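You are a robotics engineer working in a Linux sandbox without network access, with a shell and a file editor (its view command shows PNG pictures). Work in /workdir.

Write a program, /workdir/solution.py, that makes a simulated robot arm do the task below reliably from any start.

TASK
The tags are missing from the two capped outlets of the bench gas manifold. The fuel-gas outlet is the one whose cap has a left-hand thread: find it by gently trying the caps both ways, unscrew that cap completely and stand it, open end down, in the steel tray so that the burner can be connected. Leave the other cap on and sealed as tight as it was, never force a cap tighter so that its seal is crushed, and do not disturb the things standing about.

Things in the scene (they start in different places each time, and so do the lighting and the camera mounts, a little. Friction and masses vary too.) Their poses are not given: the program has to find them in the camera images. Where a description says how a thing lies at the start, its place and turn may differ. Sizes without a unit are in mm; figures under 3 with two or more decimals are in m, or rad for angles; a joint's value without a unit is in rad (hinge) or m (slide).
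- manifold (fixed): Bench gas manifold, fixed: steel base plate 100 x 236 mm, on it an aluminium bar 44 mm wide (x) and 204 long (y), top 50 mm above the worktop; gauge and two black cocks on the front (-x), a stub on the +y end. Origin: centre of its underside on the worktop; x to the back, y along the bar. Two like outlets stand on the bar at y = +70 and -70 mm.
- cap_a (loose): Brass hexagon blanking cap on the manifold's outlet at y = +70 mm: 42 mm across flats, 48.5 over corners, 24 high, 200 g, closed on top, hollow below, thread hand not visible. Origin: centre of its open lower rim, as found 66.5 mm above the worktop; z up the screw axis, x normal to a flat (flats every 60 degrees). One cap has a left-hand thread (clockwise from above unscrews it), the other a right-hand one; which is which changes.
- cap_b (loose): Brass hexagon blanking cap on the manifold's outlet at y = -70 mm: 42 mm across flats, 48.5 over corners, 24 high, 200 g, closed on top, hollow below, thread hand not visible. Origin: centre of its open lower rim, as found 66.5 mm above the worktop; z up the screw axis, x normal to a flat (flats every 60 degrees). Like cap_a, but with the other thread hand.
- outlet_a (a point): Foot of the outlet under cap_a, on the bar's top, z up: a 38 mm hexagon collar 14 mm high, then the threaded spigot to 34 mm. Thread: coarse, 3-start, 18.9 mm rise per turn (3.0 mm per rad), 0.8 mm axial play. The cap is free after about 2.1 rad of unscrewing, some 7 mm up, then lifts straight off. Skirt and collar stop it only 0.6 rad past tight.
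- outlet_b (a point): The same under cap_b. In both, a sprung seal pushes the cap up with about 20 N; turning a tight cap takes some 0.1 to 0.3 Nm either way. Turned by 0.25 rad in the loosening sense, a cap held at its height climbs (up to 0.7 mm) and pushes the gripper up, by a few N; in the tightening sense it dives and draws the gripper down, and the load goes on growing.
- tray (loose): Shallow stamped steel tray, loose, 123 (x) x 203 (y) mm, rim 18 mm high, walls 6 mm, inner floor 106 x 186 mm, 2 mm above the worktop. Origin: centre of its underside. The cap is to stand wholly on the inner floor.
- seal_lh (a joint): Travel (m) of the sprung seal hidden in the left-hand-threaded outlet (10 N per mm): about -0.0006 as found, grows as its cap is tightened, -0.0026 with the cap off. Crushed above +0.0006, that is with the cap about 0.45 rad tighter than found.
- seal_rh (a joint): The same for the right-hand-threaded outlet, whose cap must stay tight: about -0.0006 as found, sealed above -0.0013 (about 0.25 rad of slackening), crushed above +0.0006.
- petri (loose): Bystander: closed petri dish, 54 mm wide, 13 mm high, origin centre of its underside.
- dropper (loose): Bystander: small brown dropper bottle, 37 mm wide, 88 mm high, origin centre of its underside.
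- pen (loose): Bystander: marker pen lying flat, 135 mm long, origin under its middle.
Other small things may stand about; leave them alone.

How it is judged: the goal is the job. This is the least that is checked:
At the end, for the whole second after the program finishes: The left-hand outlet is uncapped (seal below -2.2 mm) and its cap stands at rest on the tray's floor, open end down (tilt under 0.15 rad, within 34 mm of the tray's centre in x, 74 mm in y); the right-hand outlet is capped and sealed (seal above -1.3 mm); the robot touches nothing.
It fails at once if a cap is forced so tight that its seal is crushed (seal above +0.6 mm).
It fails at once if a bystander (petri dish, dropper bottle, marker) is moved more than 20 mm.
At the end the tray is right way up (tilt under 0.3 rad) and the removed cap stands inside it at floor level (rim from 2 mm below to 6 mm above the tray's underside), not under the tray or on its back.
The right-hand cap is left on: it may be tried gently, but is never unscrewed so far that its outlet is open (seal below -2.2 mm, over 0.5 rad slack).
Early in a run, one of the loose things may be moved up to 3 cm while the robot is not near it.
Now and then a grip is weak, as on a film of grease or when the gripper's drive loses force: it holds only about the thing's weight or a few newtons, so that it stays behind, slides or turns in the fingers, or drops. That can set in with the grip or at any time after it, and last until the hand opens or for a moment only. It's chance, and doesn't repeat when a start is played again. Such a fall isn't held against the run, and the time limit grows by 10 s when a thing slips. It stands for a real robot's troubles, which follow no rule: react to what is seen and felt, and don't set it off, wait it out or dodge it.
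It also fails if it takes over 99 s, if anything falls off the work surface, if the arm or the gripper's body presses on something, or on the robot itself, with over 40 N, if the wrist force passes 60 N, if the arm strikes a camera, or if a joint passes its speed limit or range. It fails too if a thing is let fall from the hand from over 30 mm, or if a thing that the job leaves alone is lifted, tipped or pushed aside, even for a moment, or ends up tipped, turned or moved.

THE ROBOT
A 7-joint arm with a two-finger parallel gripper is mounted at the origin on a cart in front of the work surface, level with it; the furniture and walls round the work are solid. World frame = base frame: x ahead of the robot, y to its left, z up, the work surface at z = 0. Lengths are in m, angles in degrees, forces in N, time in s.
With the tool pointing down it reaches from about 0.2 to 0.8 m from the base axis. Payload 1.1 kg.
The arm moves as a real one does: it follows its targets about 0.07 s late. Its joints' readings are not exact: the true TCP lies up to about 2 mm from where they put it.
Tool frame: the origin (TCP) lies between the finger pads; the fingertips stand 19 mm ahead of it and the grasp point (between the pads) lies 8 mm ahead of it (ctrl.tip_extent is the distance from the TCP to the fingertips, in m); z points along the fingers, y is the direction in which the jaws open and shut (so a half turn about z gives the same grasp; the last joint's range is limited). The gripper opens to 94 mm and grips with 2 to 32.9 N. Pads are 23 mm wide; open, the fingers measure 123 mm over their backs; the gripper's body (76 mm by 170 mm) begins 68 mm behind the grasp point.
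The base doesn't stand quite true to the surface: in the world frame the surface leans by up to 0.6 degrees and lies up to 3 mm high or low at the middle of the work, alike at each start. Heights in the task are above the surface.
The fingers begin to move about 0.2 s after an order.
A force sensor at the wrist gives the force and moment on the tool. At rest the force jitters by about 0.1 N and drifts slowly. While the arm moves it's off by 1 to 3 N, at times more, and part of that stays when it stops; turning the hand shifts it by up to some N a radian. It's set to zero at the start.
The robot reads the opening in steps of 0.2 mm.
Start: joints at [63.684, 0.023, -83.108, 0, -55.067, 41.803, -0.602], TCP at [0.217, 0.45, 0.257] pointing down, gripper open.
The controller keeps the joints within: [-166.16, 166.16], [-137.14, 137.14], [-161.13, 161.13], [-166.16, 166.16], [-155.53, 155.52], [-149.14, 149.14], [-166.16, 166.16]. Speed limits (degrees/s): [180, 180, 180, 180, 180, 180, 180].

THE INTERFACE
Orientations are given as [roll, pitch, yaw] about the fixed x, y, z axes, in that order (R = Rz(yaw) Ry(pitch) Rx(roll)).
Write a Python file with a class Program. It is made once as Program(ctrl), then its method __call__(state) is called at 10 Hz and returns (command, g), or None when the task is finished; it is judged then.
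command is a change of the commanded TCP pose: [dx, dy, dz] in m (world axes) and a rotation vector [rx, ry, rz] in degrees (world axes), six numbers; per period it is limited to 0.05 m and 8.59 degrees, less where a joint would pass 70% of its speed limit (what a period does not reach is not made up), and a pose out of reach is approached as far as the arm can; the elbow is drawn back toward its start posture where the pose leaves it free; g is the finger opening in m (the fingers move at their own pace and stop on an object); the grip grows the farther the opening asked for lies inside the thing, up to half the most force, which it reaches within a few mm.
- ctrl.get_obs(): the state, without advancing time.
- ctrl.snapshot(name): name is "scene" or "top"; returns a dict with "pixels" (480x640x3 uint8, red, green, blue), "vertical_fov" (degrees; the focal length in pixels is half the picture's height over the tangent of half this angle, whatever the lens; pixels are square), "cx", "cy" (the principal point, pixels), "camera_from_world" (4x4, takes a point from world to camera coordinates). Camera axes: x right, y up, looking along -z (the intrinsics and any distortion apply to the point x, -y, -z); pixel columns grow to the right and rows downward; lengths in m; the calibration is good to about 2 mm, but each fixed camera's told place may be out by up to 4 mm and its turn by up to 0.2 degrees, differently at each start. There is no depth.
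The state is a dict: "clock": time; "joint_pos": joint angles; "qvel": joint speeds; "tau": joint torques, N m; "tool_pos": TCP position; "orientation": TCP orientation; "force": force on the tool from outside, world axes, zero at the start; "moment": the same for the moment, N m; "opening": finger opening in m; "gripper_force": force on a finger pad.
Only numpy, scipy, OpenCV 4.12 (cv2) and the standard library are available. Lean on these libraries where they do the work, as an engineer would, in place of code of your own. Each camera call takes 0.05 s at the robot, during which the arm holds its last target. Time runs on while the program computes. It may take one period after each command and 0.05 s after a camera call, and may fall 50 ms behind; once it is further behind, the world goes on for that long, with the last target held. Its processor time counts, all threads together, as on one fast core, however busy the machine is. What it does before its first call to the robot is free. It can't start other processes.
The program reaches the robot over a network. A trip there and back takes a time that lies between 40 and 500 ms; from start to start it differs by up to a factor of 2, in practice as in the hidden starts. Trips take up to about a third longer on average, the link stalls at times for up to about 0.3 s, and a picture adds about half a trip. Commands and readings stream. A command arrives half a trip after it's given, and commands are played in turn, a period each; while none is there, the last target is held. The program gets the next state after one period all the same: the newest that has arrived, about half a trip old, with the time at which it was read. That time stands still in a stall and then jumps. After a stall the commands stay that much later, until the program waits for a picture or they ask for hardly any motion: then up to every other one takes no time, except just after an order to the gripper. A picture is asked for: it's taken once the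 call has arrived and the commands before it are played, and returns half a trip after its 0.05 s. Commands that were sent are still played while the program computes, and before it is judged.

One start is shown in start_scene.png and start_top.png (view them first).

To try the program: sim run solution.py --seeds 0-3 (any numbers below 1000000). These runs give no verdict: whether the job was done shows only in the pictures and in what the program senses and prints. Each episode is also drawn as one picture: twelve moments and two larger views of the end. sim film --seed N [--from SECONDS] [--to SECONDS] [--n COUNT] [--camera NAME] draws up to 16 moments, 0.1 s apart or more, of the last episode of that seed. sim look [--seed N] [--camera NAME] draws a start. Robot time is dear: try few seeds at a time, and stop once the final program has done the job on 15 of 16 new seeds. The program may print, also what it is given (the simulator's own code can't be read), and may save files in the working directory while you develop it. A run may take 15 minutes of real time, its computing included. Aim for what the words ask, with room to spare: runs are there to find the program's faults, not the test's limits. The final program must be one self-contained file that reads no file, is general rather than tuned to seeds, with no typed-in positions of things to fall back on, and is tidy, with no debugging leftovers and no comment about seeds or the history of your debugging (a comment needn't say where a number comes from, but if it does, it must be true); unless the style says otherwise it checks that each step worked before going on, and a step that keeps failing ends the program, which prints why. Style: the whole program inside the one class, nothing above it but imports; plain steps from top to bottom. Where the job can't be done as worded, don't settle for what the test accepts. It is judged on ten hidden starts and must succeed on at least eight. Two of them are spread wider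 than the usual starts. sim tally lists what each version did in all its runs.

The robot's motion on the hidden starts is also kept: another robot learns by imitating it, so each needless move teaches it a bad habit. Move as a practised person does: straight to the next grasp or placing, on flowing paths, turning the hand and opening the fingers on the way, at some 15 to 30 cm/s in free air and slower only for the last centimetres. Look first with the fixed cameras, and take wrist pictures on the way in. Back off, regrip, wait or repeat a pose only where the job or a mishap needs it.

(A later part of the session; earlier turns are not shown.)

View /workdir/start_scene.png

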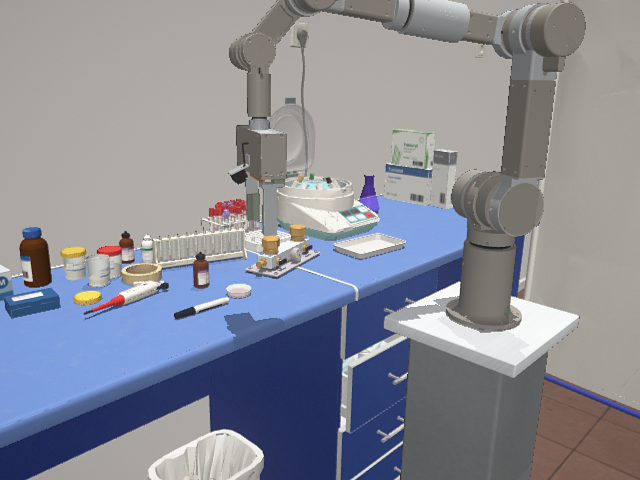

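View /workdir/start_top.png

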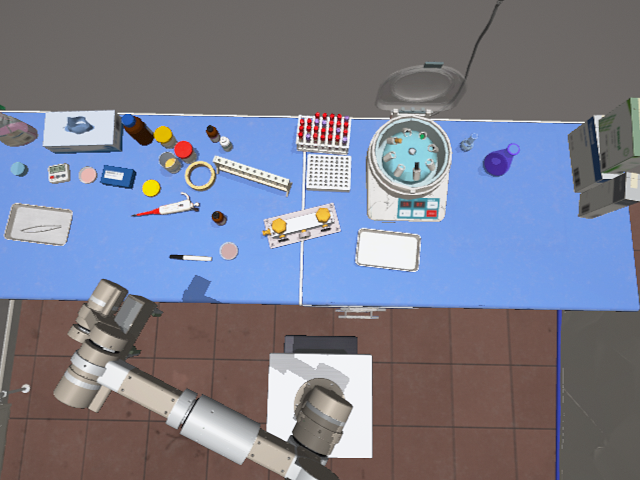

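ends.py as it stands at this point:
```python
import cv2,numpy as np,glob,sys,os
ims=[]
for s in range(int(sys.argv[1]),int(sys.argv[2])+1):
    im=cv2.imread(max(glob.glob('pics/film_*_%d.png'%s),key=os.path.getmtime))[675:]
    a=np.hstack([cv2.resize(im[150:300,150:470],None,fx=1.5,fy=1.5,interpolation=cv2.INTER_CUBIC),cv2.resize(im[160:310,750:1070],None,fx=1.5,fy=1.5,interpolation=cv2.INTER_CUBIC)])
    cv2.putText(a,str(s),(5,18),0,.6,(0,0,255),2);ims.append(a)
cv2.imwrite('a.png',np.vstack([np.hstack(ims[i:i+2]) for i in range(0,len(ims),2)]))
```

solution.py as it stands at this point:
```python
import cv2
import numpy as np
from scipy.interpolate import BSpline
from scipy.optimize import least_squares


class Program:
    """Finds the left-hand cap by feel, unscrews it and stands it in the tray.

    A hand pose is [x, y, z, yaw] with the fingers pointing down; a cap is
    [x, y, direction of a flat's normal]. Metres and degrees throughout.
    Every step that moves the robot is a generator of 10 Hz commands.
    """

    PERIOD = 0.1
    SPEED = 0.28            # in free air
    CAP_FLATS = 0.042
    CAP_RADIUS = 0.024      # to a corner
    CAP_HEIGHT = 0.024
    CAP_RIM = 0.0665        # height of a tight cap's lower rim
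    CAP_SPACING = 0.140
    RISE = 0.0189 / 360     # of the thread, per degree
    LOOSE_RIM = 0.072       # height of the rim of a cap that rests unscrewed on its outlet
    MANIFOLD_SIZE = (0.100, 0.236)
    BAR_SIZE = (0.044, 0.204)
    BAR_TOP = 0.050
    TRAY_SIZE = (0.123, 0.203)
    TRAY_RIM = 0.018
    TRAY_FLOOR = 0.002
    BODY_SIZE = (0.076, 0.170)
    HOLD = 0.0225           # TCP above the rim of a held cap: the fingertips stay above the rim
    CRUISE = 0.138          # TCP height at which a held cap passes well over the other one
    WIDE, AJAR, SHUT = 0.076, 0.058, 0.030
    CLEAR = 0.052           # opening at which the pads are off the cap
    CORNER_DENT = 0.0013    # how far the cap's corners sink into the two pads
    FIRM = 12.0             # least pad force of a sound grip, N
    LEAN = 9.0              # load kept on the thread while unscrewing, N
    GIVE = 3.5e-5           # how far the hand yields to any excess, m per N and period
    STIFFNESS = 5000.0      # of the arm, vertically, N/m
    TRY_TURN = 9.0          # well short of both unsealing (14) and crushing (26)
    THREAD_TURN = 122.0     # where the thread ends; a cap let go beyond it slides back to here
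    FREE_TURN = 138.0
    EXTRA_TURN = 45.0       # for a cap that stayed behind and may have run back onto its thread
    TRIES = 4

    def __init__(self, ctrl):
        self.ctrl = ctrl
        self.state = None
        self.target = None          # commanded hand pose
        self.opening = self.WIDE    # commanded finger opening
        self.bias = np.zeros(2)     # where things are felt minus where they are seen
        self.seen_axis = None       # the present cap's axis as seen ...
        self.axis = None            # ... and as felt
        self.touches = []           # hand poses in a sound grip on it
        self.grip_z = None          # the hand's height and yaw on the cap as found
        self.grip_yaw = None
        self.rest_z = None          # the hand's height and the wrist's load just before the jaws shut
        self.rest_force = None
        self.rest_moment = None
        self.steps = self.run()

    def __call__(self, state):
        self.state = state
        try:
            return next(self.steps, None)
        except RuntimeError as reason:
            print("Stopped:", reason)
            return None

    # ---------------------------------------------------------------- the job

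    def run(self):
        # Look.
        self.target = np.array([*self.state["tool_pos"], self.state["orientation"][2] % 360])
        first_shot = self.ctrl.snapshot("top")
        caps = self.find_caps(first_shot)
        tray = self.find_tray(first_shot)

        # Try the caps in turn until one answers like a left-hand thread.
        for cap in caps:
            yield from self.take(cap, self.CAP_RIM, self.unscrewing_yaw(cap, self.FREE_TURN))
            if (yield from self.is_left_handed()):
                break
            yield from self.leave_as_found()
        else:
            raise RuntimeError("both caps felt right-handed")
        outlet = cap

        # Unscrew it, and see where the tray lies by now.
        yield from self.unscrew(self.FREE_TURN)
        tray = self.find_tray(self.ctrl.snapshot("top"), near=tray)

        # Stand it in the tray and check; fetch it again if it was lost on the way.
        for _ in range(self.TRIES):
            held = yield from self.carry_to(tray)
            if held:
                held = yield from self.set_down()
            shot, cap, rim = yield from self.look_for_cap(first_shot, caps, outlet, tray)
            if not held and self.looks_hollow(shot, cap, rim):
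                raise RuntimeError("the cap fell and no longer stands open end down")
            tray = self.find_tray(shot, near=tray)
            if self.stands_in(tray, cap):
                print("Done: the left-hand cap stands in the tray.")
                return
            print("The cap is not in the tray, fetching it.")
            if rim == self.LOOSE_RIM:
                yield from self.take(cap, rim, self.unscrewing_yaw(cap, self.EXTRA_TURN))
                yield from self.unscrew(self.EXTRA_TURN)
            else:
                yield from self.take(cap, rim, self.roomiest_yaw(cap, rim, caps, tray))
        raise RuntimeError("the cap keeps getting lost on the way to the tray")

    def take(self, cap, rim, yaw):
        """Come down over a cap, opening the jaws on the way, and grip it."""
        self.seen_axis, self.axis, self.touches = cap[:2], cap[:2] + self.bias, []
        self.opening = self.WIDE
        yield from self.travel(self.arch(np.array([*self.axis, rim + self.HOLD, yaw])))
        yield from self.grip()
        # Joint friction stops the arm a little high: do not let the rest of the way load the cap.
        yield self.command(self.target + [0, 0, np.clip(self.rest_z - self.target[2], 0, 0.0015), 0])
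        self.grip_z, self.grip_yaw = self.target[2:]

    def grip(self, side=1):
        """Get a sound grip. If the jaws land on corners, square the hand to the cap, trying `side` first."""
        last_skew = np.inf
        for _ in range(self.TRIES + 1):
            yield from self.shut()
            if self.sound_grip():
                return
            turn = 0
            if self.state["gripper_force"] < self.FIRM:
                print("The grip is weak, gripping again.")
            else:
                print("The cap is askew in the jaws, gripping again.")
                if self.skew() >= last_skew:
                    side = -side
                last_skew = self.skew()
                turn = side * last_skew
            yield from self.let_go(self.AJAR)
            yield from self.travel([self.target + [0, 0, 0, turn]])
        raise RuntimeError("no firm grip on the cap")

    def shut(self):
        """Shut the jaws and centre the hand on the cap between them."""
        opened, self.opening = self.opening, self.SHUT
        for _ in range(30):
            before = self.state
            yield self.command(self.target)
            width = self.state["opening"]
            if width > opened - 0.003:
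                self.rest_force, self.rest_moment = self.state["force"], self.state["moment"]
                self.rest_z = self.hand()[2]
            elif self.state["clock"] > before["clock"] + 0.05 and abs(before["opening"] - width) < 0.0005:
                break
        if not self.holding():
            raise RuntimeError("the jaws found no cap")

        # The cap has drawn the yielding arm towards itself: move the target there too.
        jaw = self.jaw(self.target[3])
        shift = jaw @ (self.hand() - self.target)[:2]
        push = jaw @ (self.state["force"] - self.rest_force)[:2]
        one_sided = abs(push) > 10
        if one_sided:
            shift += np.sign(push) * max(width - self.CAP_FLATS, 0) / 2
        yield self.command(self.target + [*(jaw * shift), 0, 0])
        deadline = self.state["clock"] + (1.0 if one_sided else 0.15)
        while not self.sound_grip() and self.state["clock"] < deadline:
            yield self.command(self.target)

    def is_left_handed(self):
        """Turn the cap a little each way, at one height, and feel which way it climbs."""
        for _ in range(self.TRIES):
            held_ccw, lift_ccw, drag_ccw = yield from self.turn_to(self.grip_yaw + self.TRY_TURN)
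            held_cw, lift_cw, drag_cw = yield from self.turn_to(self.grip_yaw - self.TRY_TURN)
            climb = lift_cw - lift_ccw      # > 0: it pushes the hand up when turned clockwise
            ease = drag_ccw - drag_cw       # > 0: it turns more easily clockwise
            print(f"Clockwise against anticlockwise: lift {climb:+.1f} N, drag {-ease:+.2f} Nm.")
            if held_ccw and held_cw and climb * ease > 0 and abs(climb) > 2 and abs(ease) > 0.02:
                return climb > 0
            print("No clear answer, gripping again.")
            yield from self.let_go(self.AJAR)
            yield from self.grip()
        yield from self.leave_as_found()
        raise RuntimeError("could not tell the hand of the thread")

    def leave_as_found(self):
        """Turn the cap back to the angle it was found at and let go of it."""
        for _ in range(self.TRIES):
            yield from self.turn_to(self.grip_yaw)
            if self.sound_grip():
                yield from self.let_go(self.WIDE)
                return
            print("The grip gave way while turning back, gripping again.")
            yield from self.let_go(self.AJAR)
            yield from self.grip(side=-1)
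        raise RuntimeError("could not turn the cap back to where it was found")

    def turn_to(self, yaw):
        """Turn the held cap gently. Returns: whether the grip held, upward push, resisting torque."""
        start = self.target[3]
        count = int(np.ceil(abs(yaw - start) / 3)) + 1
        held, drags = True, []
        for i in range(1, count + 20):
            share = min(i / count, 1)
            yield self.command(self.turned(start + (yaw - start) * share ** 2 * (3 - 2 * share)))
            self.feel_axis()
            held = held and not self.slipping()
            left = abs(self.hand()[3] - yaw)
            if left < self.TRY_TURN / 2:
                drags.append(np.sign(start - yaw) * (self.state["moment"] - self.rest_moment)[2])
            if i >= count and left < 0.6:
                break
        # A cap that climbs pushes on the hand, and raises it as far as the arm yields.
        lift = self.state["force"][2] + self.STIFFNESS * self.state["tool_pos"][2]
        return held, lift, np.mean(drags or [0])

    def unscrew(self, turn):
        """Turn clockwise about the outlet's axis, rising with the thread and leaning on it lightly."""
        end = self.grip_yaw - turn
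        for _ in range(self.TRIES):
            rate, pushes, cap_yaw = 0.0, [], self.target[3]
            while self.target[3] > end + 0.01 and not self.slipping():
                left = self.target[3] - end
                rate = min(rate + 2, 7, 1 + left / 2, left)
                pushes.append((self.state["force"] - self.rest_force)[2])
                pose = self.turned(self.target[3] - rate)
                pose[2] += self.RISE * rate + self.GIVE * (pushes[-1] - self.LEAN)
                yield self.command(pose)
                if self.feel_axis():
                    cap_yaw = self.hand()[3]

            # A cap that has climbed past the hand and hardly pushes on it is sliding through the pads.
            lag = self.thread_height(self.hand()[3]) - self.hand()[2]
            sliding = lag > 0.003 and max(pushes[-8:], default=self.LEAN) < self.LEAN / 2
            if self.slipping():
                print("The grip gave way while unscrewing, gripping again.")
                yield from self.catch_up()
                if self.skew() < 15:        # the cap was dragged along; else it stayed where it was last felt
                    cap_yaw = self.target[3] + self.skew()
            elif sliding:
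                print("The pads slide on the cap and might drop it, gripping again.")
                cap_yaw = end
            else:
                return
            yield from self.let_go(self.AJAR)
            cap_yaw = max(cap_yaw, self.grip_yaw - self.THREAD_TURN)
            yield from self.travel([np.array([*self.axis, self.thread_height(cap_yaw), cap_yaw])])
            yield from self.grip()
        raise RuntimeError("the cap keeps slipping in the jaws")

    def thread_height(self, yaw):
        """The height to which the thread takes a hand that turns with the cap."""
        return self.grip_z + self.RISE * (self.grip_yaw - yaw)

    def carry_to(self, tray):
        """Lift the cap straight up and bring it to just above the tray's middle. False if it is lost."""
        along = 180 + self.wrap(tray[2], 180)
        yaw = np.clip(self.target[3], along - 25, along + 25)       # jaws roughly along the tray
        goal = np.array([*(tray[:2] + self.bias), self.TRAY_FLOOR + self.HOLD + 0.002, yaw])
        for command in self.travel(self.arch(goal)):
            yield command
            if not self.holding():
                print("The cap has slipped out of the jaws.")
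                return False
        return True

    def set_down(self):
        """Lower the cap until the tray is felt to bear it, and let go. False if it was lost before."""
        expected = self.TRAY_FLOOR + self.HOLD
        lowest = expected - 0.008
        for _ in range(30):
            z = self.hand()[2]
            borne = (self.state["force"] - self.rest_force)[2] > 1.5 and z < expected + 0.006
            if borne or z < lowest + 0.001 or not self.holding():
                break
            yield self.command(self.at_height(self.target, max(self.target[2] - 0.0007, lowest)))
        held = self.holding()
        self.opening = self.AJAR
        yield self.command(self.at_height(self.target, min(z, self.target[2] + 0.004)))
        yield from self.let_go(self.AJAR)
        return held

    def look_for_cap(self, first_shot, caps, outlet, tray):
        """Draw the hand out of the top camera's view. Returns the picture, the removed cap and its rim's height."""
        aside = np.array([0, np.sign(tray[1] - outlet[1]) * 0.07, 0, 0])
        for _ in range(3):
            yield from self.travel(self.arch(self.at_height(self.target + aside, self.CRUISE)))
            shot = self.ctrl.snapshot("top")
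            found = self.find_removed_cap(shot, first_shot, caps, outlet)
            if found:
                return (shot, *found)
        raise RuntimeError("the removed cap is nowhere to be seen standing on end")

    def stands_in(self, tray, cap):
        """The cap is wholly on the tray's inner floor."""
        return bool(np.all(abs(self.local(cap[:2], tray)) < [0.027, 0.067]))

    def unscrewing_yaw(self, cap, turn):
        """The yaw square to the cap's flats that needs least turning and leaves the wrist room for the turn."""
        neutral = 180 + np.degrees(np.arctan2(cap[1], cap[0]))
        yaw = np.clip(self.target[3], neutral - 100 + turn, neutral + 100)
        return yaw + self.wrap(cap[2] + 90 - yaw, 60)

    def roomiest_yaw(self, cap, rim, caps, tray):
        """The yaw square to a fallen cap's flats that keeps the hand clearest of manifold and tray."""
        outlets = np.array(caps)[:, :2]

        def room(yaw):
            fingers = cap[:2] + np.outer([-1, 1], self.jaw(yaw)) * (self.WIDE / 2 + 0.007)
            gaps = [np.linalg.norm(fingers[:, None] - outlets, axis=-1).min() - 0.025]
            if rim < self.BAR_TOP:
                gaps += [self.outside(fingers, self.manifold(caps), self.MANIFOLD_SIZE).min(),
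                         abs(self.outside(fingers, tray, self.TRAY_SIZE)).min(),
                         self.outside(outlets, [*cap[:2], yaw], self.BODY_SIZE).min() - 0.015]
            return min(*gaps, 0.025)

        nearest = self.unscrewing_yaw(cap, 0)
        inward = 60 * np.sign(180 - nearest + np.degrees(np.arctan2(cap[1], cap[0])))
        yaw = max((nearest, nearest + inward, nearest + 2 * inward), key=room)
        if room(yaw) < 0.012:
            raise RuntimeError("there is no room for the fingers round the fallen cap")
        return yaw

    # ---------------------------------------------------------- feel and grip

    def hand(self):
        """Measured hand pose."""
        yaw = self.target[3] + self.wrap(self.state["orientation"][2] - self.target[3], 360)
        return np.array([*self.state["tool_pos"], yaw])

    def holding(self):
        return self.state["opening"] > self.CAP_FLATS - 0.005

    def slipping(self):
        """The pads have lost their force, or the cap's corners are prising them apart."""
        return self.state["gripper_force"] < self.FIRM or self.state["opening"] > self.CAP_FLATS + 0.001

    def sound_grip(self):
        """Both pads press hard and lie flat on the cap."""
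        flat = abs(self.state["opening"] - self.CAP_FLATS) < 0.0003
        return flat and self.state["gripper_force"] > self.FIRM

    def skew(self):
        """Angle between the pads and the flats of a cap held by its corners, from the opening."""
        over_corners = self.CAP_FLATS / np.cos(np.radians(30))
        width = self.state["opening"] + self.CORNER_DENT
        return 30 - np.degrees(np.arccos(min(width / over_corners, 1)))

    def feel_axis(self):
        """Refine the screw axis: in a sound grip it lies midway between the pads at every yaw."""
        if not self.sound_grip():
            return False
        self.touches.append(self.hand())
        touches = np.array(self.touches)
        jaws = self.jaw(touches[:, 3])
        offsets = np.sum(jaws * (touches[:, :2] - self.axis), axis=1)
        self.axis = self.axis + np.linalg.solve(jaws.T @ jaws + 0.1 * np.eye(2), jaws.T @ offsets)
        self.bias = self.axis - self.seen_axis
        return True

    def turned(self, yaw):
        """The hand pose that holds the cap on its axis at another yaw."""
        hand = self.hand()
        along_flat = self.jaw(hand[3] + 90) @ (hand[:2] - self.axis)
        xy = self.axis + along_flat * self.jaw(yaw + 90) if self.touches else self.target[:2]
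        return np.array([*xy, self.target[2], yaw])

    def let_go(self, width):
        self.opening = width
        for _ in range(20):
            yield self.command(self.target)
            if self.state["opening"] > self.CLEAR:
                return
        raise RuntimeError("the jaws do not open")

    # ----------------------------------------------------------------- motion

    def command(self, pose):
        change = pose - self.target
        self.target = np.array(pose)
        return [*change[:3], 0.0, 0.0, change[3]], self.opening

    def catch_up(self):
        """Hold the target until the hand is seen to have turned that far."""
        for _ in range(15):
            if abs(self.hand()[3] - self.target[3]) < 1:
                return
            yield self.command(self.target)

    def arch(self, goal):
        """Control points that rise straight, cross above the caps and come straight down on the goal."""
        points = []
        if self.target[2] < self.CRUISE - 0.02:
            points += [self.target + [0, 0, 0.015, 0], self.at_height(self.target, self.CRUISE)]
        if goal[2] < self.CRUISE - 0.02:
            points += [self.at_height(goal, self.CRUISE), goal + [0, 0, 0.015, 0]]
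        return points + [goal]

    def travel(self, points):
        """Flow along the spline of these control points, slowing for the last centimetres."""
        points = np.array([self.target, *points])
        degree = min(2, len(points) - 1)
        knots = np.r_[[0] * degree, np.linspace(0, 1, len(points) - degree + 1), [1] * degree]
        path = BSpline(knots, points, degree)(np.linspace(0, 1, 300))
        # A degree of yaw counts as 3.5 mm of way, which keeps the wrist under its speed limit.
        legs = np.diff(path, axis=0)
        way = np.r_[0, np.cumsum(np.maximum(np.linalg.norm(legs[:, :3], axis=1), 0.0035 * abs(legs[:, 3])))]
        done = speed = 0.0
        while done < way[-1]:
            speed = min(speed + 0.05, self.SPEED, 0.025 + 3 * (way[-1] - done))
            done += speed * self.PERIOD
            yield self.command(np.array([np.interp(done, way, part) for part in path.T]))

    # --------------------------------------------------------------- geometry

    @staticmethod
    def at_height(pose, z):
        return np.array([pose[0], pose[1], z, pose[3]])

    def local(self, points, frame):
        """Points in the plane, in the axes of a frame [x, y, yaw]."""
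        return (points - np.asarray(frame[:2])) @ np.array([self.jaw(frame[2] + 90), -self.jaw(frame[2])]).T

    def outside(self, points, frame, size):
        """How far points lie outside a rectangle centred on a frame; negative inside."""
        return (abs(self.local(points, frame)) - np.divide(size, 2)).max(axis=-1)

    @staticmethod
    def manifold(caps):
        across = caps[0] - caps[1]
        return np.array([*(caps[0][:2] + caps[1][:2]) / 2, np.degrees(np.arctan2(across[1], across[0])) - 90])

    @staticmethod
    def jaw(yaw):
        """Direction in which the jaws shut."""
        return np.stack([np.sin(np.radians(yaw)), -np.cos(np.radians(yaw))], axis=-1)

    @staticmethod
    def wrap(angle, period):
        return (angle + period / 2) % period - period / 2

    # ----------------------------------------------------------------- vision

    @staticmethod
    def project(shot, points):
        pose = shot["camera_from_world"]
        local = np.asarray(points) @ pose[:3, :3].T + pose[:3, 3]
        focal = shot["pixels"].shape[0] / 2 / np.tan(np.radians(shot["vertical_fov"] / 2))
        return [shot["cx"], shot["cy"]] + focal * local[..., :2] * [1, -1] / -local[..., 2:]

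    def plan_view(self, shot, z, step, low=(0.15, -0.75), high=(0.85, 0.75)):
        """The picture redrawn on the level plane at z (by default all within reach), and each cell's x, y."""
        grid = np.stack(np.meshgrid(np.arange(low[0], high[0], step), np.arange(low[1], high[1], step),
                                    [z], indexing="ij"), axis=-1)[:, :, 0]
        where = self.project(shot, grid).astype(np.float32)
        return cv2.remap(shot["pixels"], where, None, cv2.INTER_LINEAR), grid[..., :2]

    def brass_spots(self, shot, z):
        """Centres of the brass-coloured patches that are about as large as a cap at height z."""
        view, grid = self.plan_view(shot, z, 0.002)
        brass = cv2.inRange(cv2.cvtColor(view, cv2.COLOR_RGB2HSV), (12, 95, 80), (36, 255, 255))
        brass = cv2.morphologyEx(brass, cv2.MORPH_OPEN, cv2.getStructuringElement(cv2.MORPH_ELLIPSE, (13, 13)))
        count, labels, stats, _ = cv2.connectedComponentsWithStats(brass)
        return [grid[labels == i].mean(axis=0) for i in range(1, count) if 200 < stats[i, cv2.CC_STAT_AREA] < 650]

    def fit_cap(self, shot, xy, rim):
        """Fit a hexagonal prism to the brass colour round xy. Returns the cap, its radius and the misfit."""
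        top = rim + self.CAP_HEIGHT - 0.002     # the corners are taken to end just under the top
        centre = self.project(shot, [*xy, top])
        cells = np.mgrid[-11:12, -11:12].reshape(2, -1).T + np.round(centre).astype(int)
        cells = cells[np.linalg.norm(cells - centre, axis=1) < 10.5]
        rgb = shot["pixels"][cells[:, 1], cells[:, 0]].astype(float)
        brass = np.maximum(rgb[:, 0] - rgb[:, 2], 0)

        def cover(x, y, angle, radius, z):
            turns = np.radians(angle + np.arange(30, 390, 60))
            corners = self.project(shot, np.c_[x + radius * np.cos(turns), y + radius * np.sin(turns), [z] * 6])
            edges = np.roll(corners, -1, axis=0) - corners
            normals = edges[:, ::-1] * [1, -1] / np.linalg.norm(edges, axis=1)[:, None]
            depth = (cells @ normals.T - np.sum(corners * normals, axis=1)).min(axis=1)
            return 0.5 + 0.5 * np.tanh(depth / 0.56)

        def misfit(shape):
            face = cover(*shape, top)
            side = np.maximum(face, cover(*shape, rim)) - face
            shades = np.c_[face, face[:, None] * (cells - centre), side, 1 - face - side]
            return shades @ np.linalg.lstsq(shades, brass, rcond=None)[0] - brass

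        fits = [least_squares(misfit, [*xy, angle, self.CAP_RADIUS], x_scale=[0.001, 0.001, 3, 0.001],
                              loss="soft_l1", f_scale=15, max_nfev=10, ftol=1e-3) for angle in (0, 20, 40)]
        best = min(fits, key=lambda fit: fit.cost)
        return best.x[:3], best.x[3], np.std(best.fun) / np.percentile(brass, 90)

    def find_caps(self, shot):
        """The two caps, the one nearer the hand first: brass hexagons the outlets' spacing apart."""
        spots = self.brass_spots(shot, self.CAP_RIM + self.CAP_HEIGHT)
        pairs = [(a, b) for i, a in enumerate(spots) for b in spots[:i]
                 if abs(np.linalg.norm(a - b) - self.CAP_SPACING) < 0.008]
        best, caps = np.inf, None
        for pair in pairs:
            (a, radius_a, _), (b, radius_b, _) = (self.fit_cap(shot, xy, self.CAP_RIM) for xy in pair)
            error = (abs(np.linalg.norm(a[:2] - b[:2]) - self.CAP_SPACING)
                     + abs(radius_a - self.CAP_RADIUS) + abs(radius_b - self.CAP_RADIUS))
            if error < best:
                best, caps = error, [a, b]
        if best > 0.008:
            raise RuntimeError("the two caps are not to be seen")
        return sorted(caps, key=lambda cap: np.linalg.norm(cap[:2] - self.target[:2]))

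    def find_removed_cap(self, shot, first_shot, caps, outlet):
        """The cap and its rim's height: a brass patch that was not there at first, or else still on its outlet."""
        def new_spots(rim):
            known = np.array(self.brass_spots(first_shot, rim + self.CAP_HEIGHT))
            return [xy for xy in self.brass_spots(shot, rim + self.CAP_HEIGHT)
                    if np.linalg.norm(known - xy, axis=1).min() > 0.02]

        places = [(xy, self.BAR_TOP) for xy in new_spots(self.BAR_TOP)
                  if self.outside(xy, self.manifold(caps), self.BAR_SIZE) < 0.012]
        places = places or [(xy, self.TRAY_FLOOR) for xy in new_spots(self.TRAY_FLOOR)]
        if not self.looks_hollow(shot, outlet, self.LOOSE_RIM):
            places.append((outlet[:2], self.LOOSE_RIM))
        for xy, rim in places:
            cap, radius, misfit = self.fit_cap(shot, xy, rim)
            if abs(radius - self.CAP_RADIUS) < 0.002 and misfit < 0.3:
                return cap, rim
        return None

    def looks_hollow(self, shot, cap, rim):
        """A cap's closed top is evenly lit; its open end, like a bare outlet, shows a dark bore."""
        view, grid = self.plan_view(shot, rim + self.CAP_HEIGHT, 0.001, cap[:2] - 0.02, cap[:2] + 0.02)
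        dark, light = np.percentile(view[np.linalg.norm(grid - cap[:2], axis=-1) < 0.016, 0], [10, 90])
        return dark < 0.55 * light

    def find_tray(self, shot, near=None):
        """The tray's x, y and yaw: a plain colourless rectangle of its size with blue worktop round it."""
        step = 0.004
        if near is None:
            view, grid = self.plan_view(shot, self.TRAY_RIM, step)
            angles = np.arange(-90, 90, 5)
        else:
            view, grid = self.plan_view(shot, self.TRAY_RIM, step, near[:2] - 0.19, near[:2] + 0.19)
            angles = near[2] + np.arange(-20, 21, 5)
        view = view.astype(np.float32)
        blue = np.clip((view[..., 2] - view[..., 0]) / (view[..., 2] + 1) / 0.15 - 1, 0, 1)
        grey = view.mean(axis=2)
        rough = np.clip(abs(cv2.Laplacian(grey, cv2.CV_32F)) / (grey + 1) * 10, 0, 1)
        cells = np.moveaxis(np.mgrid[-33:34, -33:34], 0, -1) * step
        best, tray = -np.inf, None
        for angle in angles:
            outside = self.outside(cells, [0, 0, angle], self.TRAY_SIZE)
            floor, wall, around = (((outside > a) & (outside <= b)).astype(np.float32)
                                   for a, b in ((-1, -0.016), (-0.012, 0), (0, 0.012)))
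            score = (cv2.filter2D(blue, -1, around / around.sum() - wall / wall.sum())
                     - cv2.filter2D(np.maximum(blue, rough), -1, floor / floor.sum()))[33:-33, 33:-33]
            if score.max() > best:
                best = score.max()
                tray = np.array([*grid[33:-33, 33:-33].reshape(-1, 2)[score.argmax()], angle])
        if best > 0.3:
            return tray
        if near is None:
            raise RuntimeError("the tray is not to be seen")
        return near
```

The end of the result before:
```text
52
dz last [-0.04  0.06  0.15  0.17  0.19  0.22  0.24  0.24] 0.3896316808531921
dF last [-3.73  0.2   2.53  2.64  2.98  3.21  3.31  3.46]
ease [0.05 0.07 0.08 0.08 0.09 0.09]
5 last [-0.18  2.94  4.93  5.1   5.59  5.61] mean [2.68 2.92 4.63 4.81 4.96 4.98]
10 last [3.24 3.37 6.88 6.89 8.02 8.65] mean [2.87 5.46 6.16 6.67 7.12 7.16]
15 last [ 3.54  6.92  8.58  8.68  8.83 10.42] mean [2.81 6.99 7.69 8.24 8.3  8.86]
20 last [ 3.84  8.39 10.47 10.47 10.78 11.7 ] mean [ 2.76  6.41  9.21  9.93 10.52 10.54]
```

```bash
cd /workdir; sed -i 's|    STIFFNESS = 5000.0      # of the arm, vertically, N/m|    RISE_WORTH = 15000.0    # upward push that a rise of the hand itself counts for, N/m|; s/self.STIFFNESS/self.RISE_WORTH/; s/TRIES = 4/TRIES = 5/' solution.py; grep -n "RISE_WORTH\|TRIES =" solution.py; sim run solution.py --seeds 300-307 | grep -v drawn; python3 ends.py 300 307; cp a.png b.png; sim run solution.py --seeds 308-315 | grep -v drawn; python3 ends.py 308 315
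```

View /workdir/b.png

View /workdir/a.png

```text
39:    RISE_WORTH = 15000.0    # upward push that a rise of the hand itself counts for, N/m
44:    TRIES = 5
214:        lift = self.state["force"][2] + self.RISE_WORTH * self.state["tool_pos"][2]
seed 300: ran (20.15 s, 0.2 s of it while the program computed)
  peaks (forces smoothed over 0.04 s; joint_speed as a share of its limit): {'wrist_N': 14.24, 'joint_speed': 0.52}
  printed:
    The grip is weak, gripping again.
    Clockwise against anticlockwise: lift -21.6 N, drag +0.21 Nm.
    Clockwise against anticlockwise: lift +17.0 N, drag -0.11 Nm.
    Done: the left-hand cap stands in the tray.
seed 301: ran (19.22 s, 0.23 s of it while the program computed)
  peaks (forces smoothed over 0.04 s; joint_speed as a share of its limit): {'wrist_N': 14.24, 'joint_speed': 0.48}
  printed:
    Clockwise against anticlockwise: lift -5.1 N, drag +0.10 Nm.
    Clockwise against anticlockwise: lift +12.3 N, drag -0.13 Nm.
    Done: the left-hand cap stands in the tray.
seed 302: ran (14.71 s, 0.32 s of it while the program computed)
  peaks (forces smoothed over 0.04 s; joint_speed as a share of its limit): {'wrist_N': 20.21, 'joint_speed': 0.42}
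  printed:
    Clockwise against anticlockwise: lift +11.9 N, drag -0.08 Nm.
    Done: the left-hand cap stands in the tray.
seed 303: ran (19.87 s, 0.29 s of it while the program computed)
  peaks (forces smoothed over 0.04 s; joint_speed as a share of its limit): {'wrist_N': 17.88, 'joint_speed': 0.45}
  printed:
    Clockwise against anticlockwise: lift -7.4 N, drag +0.08 Nm.
    Clockwise against anticlockwise: lift +14.8 N, drag -0.08 Nm.
    Done: the left-hand cap stands in the tray.
seed 304: ran (15.02 s, 0.23 s of it while the program computed)
  peaks (forces smoothed over 0.04 s; joint_speed as a share of its limit): {'wrist_N': 23.26, 'joint_speed': 0.46}
  printed:
    Clockwise against anticlockwise: lift +7.7 N, drag -0.06 Nm.
    Done: the left-hand cap stands in the tray.
seed 305: ran (20.64 s, 0.28 s of it while the program computed)
  peaks (forces smoothed over 0.04 s; joint_speed as a share of its limit): {'wrist_N': 16.78, 'joint_speed': 0.6}
  printed:
    Clockwise against anticlockwise: lift -13.9 N, drag +0.10 Nm.
    Clockwise against anticlockwise: lift +17.8 N, drag -0.16 Nm.
    Done: the left-hand cap stands in the tray.
seed 306: ran (19.74 s, 0.23 s of it while the program computed)
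  peaks (forces smoothed over 0.04 s; joint_speed as a share of its limit): {'wrist_N': 15.37, 'joint_speed': 0.51}
  printed:
    Clockwise against anticlockwise: lift -20.0 N, drag +0.24 Nm.
    Clockwise against anticlockwise: lift +18.2 N, drag -0.17 Nm.
    Done: the left-hand cap stands in the tray.
seed 307: ran (19.64 s, 0.23 s of it while the program computed)
  peaks (forces smoothed over 0.04 s; joint_speed as a share of its limit): {'wrist_N': 16.66, 'joint_speed': 0.51}
  printed:
    Clockwise against anticlockwise: lift -11.7 N, drag +0.14 Nm.
    Clockwise against anticlockwise: lift +12.1 N, drag -0.10 Nm.
    Done: the left-hand cap stands in the tray.
8 run
seed 308: ran (15.04 s, 0.3 s of it while the program computed)
  peaks (forces smoothed over 0.04 s; joint_speed as a share of its limit): {'wrist_N': 17.79, 'joint_speed': 0.4}
  printed:
    Clockwise against anticlockwise: lift +16.6 N, drag -0.14 Nm.
    Done: the left-hand cap stands in the tray.
seed 309: ran (14.88 s, 0.32 s of it while the program computed)
  peaks (forces smoothed over 0.04 s; joint_speed as a share of its limit): {'wrist_N': 21.05, 'joint_speed': 0.42}
  printed:
    Clockwise against anticlockwise: lift +9.5 N, drag -0.04 Nm.
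    Done: the left-hand cap stands in the tray.
seed 310: ran (14.34 s, 0.19 s of it while the program computed)
  peaks (forces smoothed over 0.04 s; joint_speed as a share of its limit): {'wrist_N': 16.18, 'joint_speed': 0.58}
  printed:
    Clockwise against anticlockwise: lift +10.0 N, drag -0.19 Nm.
    Done: the left-hand cap stands in the tray.
seed 311: ran (15.3 s, 0.28 s of it while the program computed)
  peaks (forces smoothed over 0.04 s; joint_speed as a share of its limit): {'wrist_N': 19.44, 'joint_speed': 0.41}
  printed:
    Clockwise against anticlockwise: lift +14.5 N, drag -0.20 Nm.
    Done: the left-hand cap stands in the tray.
seed 312: ran (19.49 s, 0.24 s of it while the program computed)
  peaks (forces smoothed over 0.04 s; joint_speed as a share of its limit): {'wrist_N': 19.99, 'joint_speed': 0.44}
  printed:
    Clockwise against anticlockwise: lift -29.1 N, drag +0.16 Nm.
    Clockwise against anticlockwise: lift +16.8 N, drag -0.17 Nm.
    Done: the left-hand cap stands in the tray.
seed 313: ran (20.73 s, 0.32 s of it while the program computed)
  peaks (forces smoothed over 0.04 s; joint_speed as a share of its limit): {'wrist_N': 17.44, 'joint_speed': 0.45}
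  printed:
    Clockwise against anticlockwise: lift -12.3 N, drag +0.16 Nm.
    Clockwise against anticlockwise: lift +15.7 N, drag -0.14 Nm.
    Done: the left-hand cap stands in the tray.
seed 314: ran (14.25 s, 0.29 s of it while the program computed)
  peaks (forces smoothed over 0.04 s; joint_speed as a share of its limit): {'wrist_N': 14.07, 'joint_speed': 0.45}
  printed:
    Clockwise against anticlockwise: lift +18.8 N, drag -0.17 Nm.
    Done: the left-hand cap stands in the tray.
seed 315: ran (15.0 s, 0.25 s of it while the program computed)
  peaks (forces smoothed over 0.04 s; joint_speed as a share of its limit): {'wrist_N': 17.42, 'joint_speed': 0.45}
  printed:
    Clockwise against anticlockwise: lift +17.9 N, drag -0.20 Nm.
    Done: the left-hand cap stands in the tray.
8 run
```

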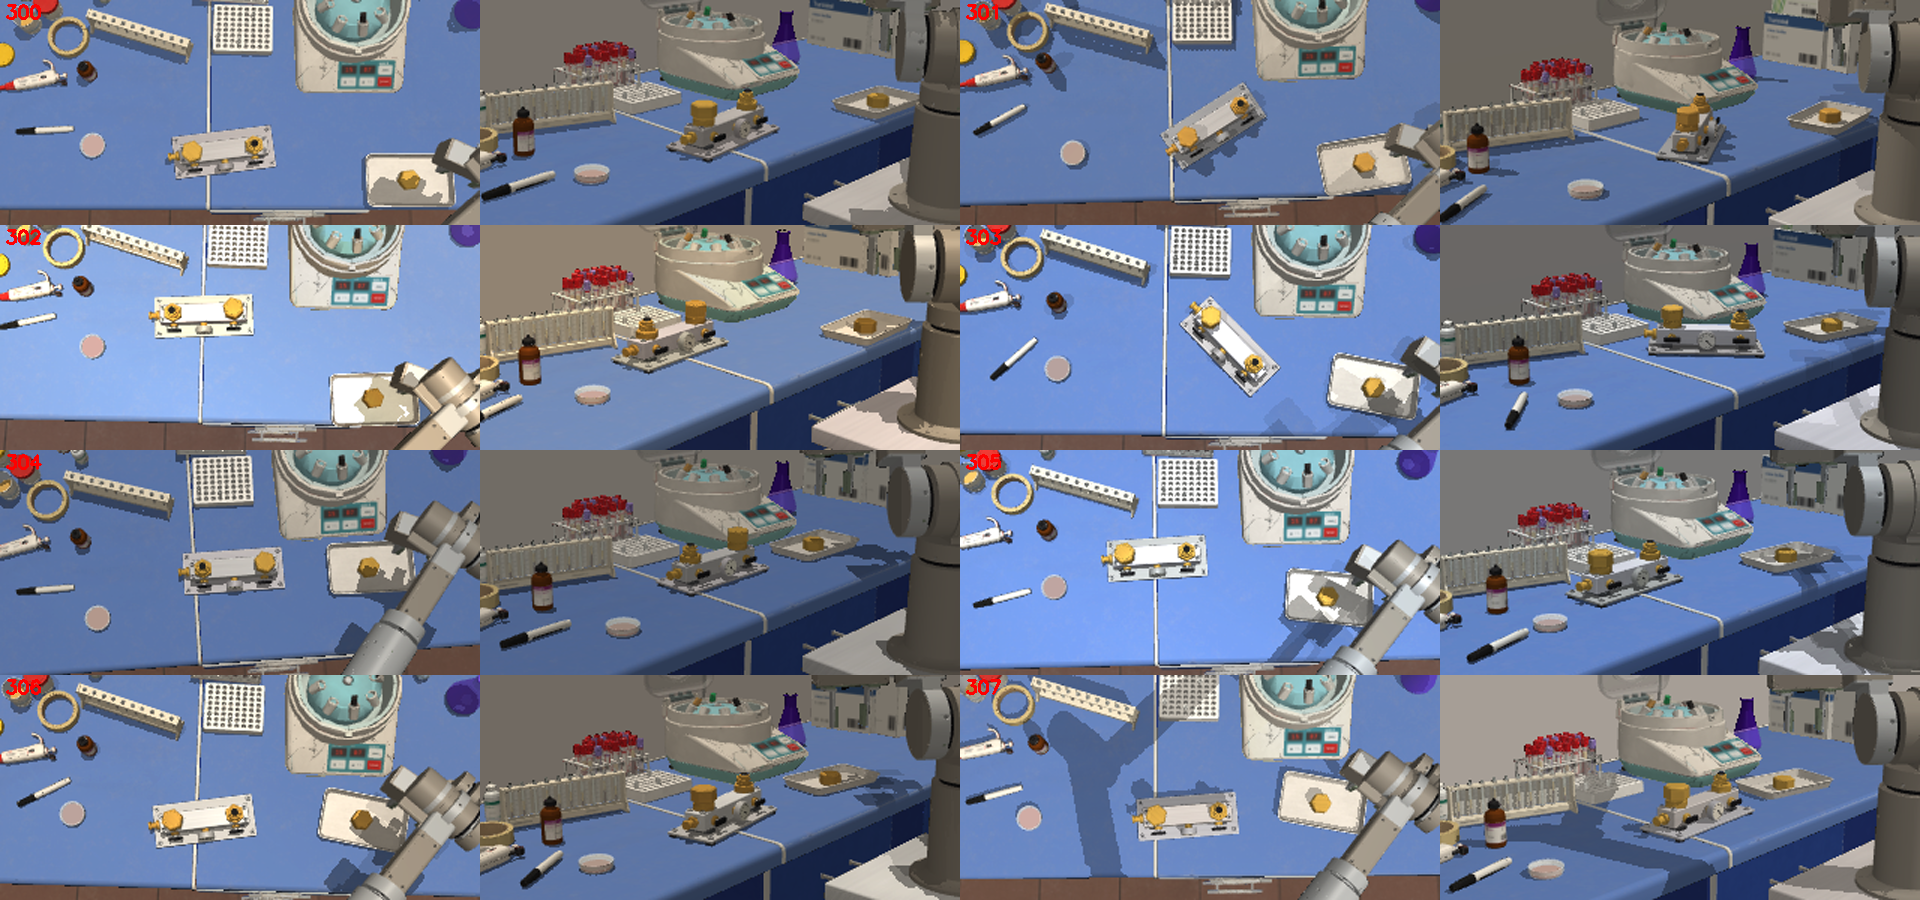

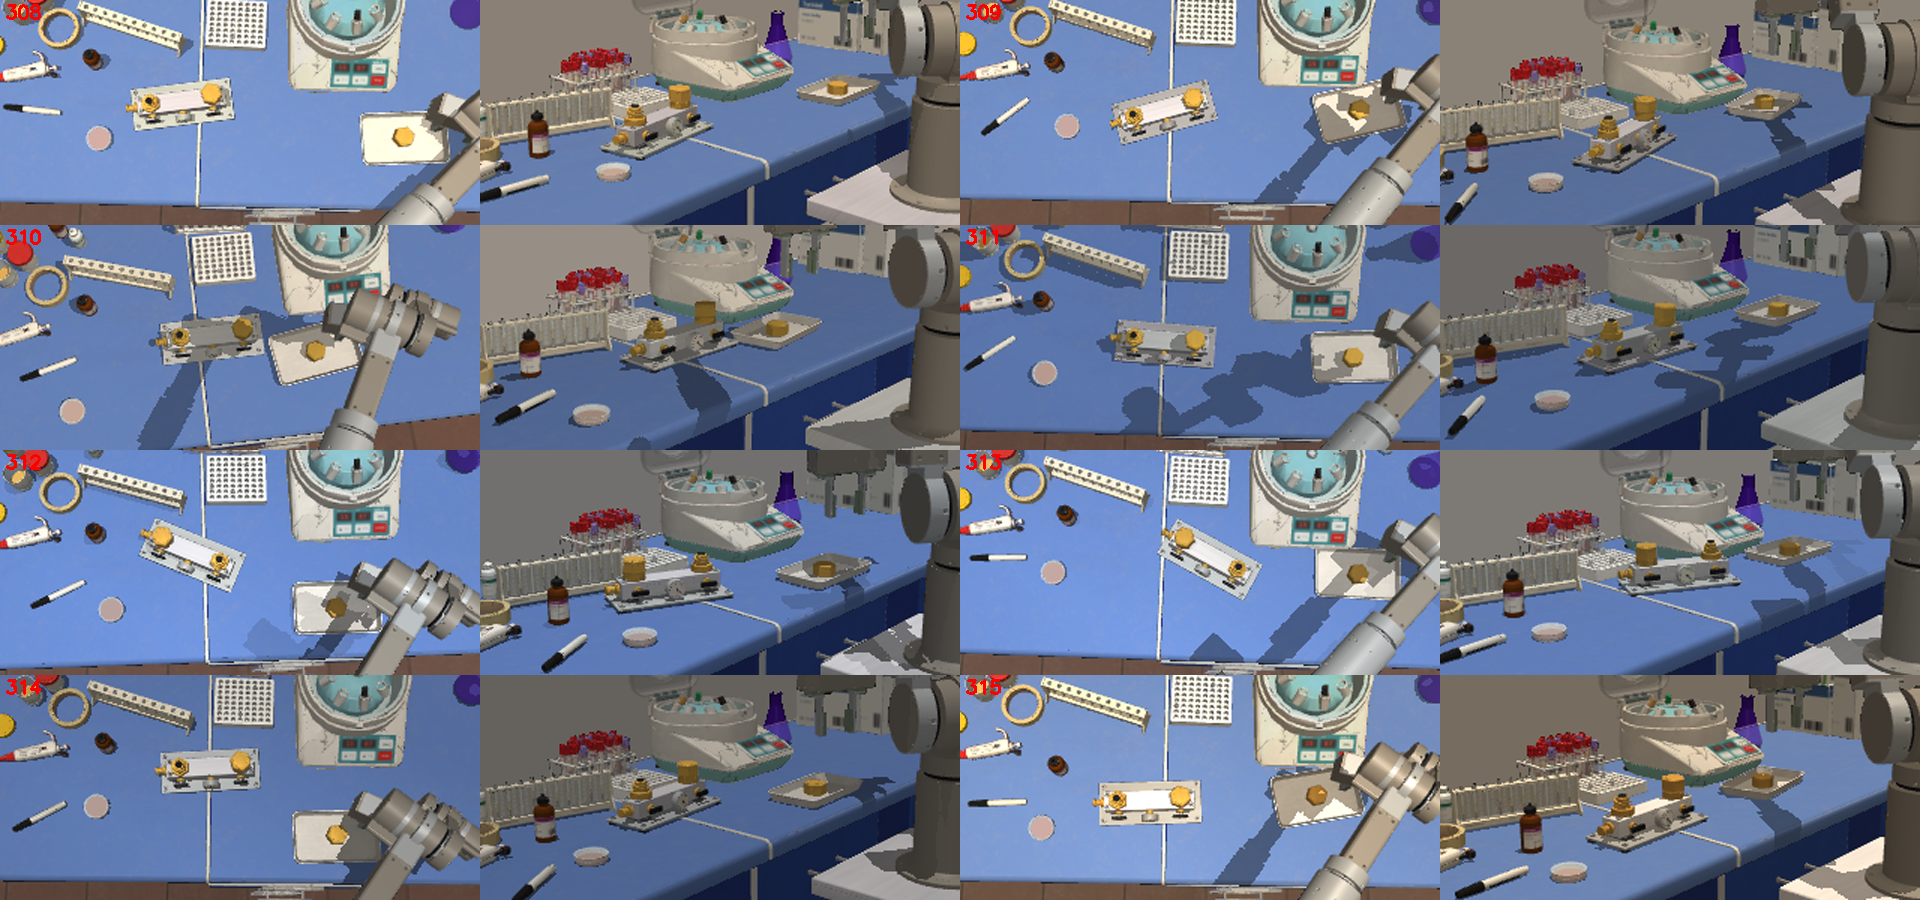

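```bash
cd /workdir; sed -n '350,560p' solution.py; grep -n -i "seed\|open(\|debug" solution.py; sim tally | tail -8
```

```text
        """Refine the screw axis: in a sound grip it lies midway between the pads at every yaw."""
        if not self.sound_grip():
            return False
        self.touches.append(self.hand())
        touches = np.array(self.touches)
        jaws = self.jaw(touches[:, 3])
        offsets = np.sum(jaws * (touches[:, :2] - self.axis), axis=1)
        self.axis = self.axis + np.linalg.solve(jaws.T @ jaws + 0.1 * np.eye(2), jaws.T @ offsets)
        self.bias = self.axis - self.seen_axis
        return True

    def turned(self, yaw):
        """The hand pose that holds the cap on its axis at another yaw."""
        hand = self.hand()
        along_flat = self.jaw(hand[3] + 90) @ (hand[:2] - self.axis)
        xy = self.axis + along_flat * self.jaw(yaw + 90) if self.touches else self.target[:2]
        return np.array([*xy, self.target[2], yaw])

    def let_go(self, width):
        self.opening = width
        for _ in range(20):
            yield self.command(self.target)
            if self.state["opening"] > self.CLEAR:
                return
        raise RuntimeError("the jaws do not open")

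    # ----------------------------------------------------------------- motion

    def command(self, pose):
        change = pose - self.target
        self.target = np.array(pose)
        return [*change[:3], 0.0, 0.0, change[3]], self.opening

    def catch_up(self):
        """Hold the target until the hand is seen to have turned that far."""
        for _ in range(15):
            if abs(self.hand()[3] - self.target[3]) < 1:
                return
            yield self.command(self.target)

    def arch(self, goal):
        """Control points that rise straight, cross above the caps and come straight down on the goal."""
        points = []
        if self.target[2] < self.CRUISE - 0.02:
            points += [self.target + [0, 0, 0.015, 0], self.at_height(self.target, self.CRUISE)]
        if goal[2] < self.CRUISE - 0.02:
            points += [self.at_height(goal, self.CRUISE), goal + [0, 0, 0.015, 0]]
        return points + [goal]

    def travel(self, points):
        """Flow along the spline of these control points, slowing for the last centimetres."""
        points = np.array([self.target, *points])
        degree = min(2, len(points) - 1)
        knots = np.r_[[0] * degree, np.linspace(0, 1, len(points) - degree + 1), [1] * degree]
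        path = BSpline(knots, points, degree)(np.linspace(0, 1, 300))
        # A degree of yaw counts as 3.5 mm of way, which keeps the wrist under its speed limit.
        legs = np.diff(path, axis=0)
        way = np.r_[0, np.cumsum(np.maximum(np.linalg.norm(legs[:, :3], axis=1), 0.0035 * abs(legs[:, 3])))]
        done = speed = 0.0
        while done < way[-1]:
            speed = min(speed + 0.05, self.SPEED, 0.025 + 3 * (way[-1] - done))
            done += speed * self.PERIOD
            yield self.command(np.array([np.interp(done, way, part) for part in path.T]))

    # --------------------------------------------------------------- geometry

    @staticmethod
    def at_height(pose, z):
        return np.array([pose[0], pose[1], z, pose[3]])

    def local(self, points, frame):
        """Points in the plane, in the axes of a frame [x, y, yaw]."""
        return (points - np.asarray(frame[:2])) @ np.array([self.jaw(frame[2] + 90), -self.jaw(frame[2])]).T

    def outside(self, points, frame, size):
        """How far points lie outside a rectangle centred on a frame; negative inside."""
        return (abs(self.local(points, frame)) - np.divide(size, 2)).max(axis=-1)

    @staticmethod
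    def manifold(caps):
        across = caps[0] - caps[1]
        return np.array([*(caps[0][:2] + caps[1][:2]) / 2, np.degrees(np.arctan2(across[1], across[0])) - 90])

    @staticmethod
    def jaw(yaw):
        """Direction in which the jaws shut."""
        return np.stack([np.sin(np.radians(yaw)), -np.cos(np.radians(yaw))], axis=-1)

    @staticmethod
    def wrap(angle, period):
        return (angle + period / 2) % period - period / 2

    # ----------------------------------------------------------------- vision

    @staticmethod
    def project(shot, points):
        pose = shot["camera_from_world"]
        local = np.asarray(points) @ pose[:3, :3].T + pose[:3, 3]
        focal = shot["pixels"].shape[0] / 2 / np.tan(np.radians(shot["vertical_fov"] / 2))
        return [shot["cx"], shot["cy"]] + focal * local[..., :2] * [1, -1] / -local[..., 2:]

    def plan_view(self, shot, z, step, low=(0.15, -0.75), high=(0.85, 0.75)):
        """The picture redrawn on the level plane at z (by default all within reach), and each cell's x, y."""
        grid = np.stack(np.meshgrid(np.arange(low[0], high[0], step), np.arange(low[1], high[1], step),
                                    [z], indexing="ij"), axis=-1)[:, :, 0]
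        where = self.project(shot, grid).astype(np.float32)
        return cv2.remap(shot["pixels"], where, None, cv2.INTER_LINEAR), grid[..., :2]

    def brass_spots(self, shot, z):
        """Centres of the brass-coloured patches that are about as large as a cap at height z."""
        view, grid = self.plan_view(shot, z, 0.002)
        brass = cv2.inRange(cv2.cvtColor(view, cv2.COLOR_RGB2HSV), (12, 95, 80), (36, 255, 255))
        brass = cv2.morphologyEx(brass, cv2.MORPH_OPEN, cv2.getStructuringElement(cv2.MORPH_ELLIPSE, (13, 13)))
        count, labels, stats, _ = cv2.connectedComponentsWithStats(brass)
        return [grid[labels == i].mean(axis=0) for i in range(1, count) if 200 < stats[i, cv2.CC_STAT_AREA] < 650]

    def fit_cap(self, shot, xy, rim):
        """Fit a hexagonal prism to the brass colour round xy. Returns the cap, its radius and the misfit."""
        top = rim + self.CAP_HEIGHT - 0.002     # the corners are taken to end just under the top
        centre = self.project(shot, [*xy, top])
        cells = np.mgrid[-11:12, -11:12].reshape(2, -1).T + np.round(centre).astype(int)
        cells = cells[np.linalg.norm(cells - centre, axis=1) < 10.5]
        rgb = shot["pixels"][cells[:, 1], cells[:, 0]].astype(float)
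        brass = np.maximum(rgb[:, 0] - rgb[:, 2], 0)

        def cover(x, y, angle, radius, z):
            turns = np.radians(angle + np.arange(30, 390, 60))
            corners = self.project(shot, np.c_[x + radius * np.cos(turns), y + radius * np.sin(turns), [z] * 6])
            edges = np.roll(corners, -1, axis=0) - corners
            normals = edges[:, ::-1] * [1, -1] / np.linalg.norm(edges, axis=1)[:, None]
            depth = (cells @ normals.T - np.sum(corners * normals, axis=1)).min(axis=1)
            return 0.5 + 0.5 * np.tanh(depth / 0.56)

        def misfit(shape):
            face = cover(*shape, top)
            side = np.maximum(face, cover(*shape, rim)) - face
            shades = np.c_[face, face[:, None] * (cells - centre), side, 1 - face - side]
            return shades @ np.linalg.lstsq(shades, brass, rcond=None)[0] - brass

        fits = [least_squares(misfit, [*xy, angle, self.CAP_RADIUS], x_scale=[0.001, 0.001, 3, 0.001],
                              loss="soft_l1", f_scale=15, max_nfev=10, ftol=1e-3) for angle in (0, 20, 40)]
        best = min(fits, key=lambda fit: fit.cost)
        return best.x[:3], best.x[3], np.std(best.fun) / np.percentile(brass, 90)

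    def find_caps(self, shot):
        """The two caps, the one nearer the hand first: brass hexagons the outlets' spacing apart."""
        spots = self.brass_spots(shot, self.CAP_RIM + self.CAP_HEIGHT)
        pairs = [(a, b) for i, a in enumerate(spots) for b in spots[:i]
                 if abs(np.linalg.norm(a - b) - self.CAP_SPACING) < 0.008]
        best, caps = np.inf, None
        for pair in pairs:
            (a, radius_a, _), (b, radius_b, _) = (self.fit_cap(shot, xy, self.CAP_RIM) for xy in pair)
            error = (abs(np.linalg.norm(a[:2] - b[:2]) - self.CAP_SPACING)
                     + abs(radius_a - self.CAP_RADIUS) + abs(radius_b - self.CAP_RADIUS))
            if error < best:
                best, caps = error, [a, b]
        if best > 0.008:
            raise RuntimeError("the two caps are not to be seen")
        return sorted(caps, key=lambda cap: np.linalg.norm(cap[:2] - self.target[:2]))

    def find_removed_cap(self, shot, first_shot, caps, outlet):
        """The cap and its rim's height: a brass patch that was not there at first, or else still on its outlet."""
        def new_spots(rim):
            known = np.array(self.brass_spots(first_shot, rim + self.CAP_HEIGHT))
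            return [xy for xy in self.brass_spots(shot, rim + self.CAP_HEIGHT)
                    if np.linalg.norm(known - xy, axis=1).min() > 0.02]

        places = [(xy, self.BAR_TOP) for xy in new_spots(self.BAR_TOP)
                  if self.outside(xy, self.manifold(caps), self.BAR_SIZE) < 0.012]
        places = places or [(xy, self.TRAY_FLOOR) for xy in new_spots(self.TRAY_FLOOR)]
        if not self.looks_hollow(shot, outlet, self.LOOSE_RIM):
            places.append((outlet[:2], self.LOOSE_RIM))
        for xy, rim in places:
            cap, radius, misfit = self.fit_cap(shot, xy, rim)
            if abs(radius - self.CAP_RADIUS) < 0.002 and misfit < 0.3:
                return cap, rim
        return None

    def looks_hollow(self, shot, cap, rim):
        """A cap's closed top is evenly lit; its open end, like a bare outlet, shows a dark bore."""
        view, grid = self.plan_view(shot, rim + self.CAP_HEIGHT, 0.001, cap[:2] - 0.02, cap[:2] + 0.02)
        dark, light = np.percentile(view[np.linalg.norm(grid - cap[:2], axis=-1) < 0.016, 0], [10, 90])
        return dark < 0.55 * light

    def find_tray(self, shot, near=None):
        """The tray's x, y and yaw: a plain colourless rectangle of its size with blue worktop round it."""
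        step = 0.004
        if near is None:
            view, grid = self.plan_view(shot, self.TRAY_RIM, step)
            angles = np.arange(-90, 90, 5)
        else:
            view, grid = self.plan_view(shot, self.TRAY_RIM, step, near[:2] - 0.19, near[:2] + 0.19)
            angles = near[2] + np.arange(-20, 21, 5)
        view = view.astype(np.float32)
        blue = np.clip((view[..., 2] - view[..., 0]) / (view[..., 2] + 1) / 0.15 - 1, 0, 1)
        grey = view.mean(axis=2)
        rough = np.clip(abs(cv2.Laplacian(grey, cv2.CV_32F)) / (grey + 1) * 10, 0, 1)
        cells = np.moveaxis(np.mgrid[-33:34, -33:34], 0, -1) * step
        best, tray = -np.inf, None
        for angle in angles:
            outside = self.outside(cells, [0, 0, angle], self.TRAY_SIZE)
            floor, wall, around = (((outside > a) & (outside <= b)).astype(np.float32)
                                   for a, b in ((-1, -0.016), (-0.012, 0), (0, 0.012)))
            score = (cv2.filter2D(blue, -1, around / around.sum() - wall / wall.sum())
                     - cv2.filter2D(np.maximum(blue, rough), -1, floor / floor.sum()))[33:-33, 33:-33]
            if score.max() > best:
                best = score.max()
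                tray = np.array([*grid[33:-33, 33:-33].reshape(-1, 2)[score.argmax()], angle])
        if best > 0.3:
            return tray
        if near is None:
version 9, devi.py: 4 runs, on seeds 1-4; peak wrist force 20 N, highest fall 0 mm, largest shift of a thing to be left alone 0 mm
version 10, devi.py: 3 runs, on seeds 5-7; peak wrist force 24 N, highest fall 0 mm, largest shift of a thing to be left alone 0 mm
version 11, devi.py: 2 runs, on seeds 1-2; peak wrist force 16 N, highest fall 76 mm, largest shift of a thing to be left alone 0 mm
version 12, solution.py: 8 runs, on seeds 100-107; peak wrist force 23 N, highest fall 0 mm, largest shift of a thing to be left alone 0 mm
version 13, dev.py: 2 runs, on seeds 100,105; peak wrist force 23 N, highest fall 0 mm, largest shift of a thing to be left alone 0 mm
version 14, solution.py: 8 runs, on seeds 200-207; peak wrist force 25 N, highest fall 0 mm, largest shift of a thing to be left alone 0 mm
version 15, dev.py: 2 runs, on seeds 200,205; peak wrist force 21 N, highest fall 0 mm, largest shift of a thing to be left alone 0 mm
version 16, solution.py as it stands: 16 runs, on seeds 300-315; peak wrist force 23 N, highest fall 0 mm, largest shift of a thing to be left alone 0 mm
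```

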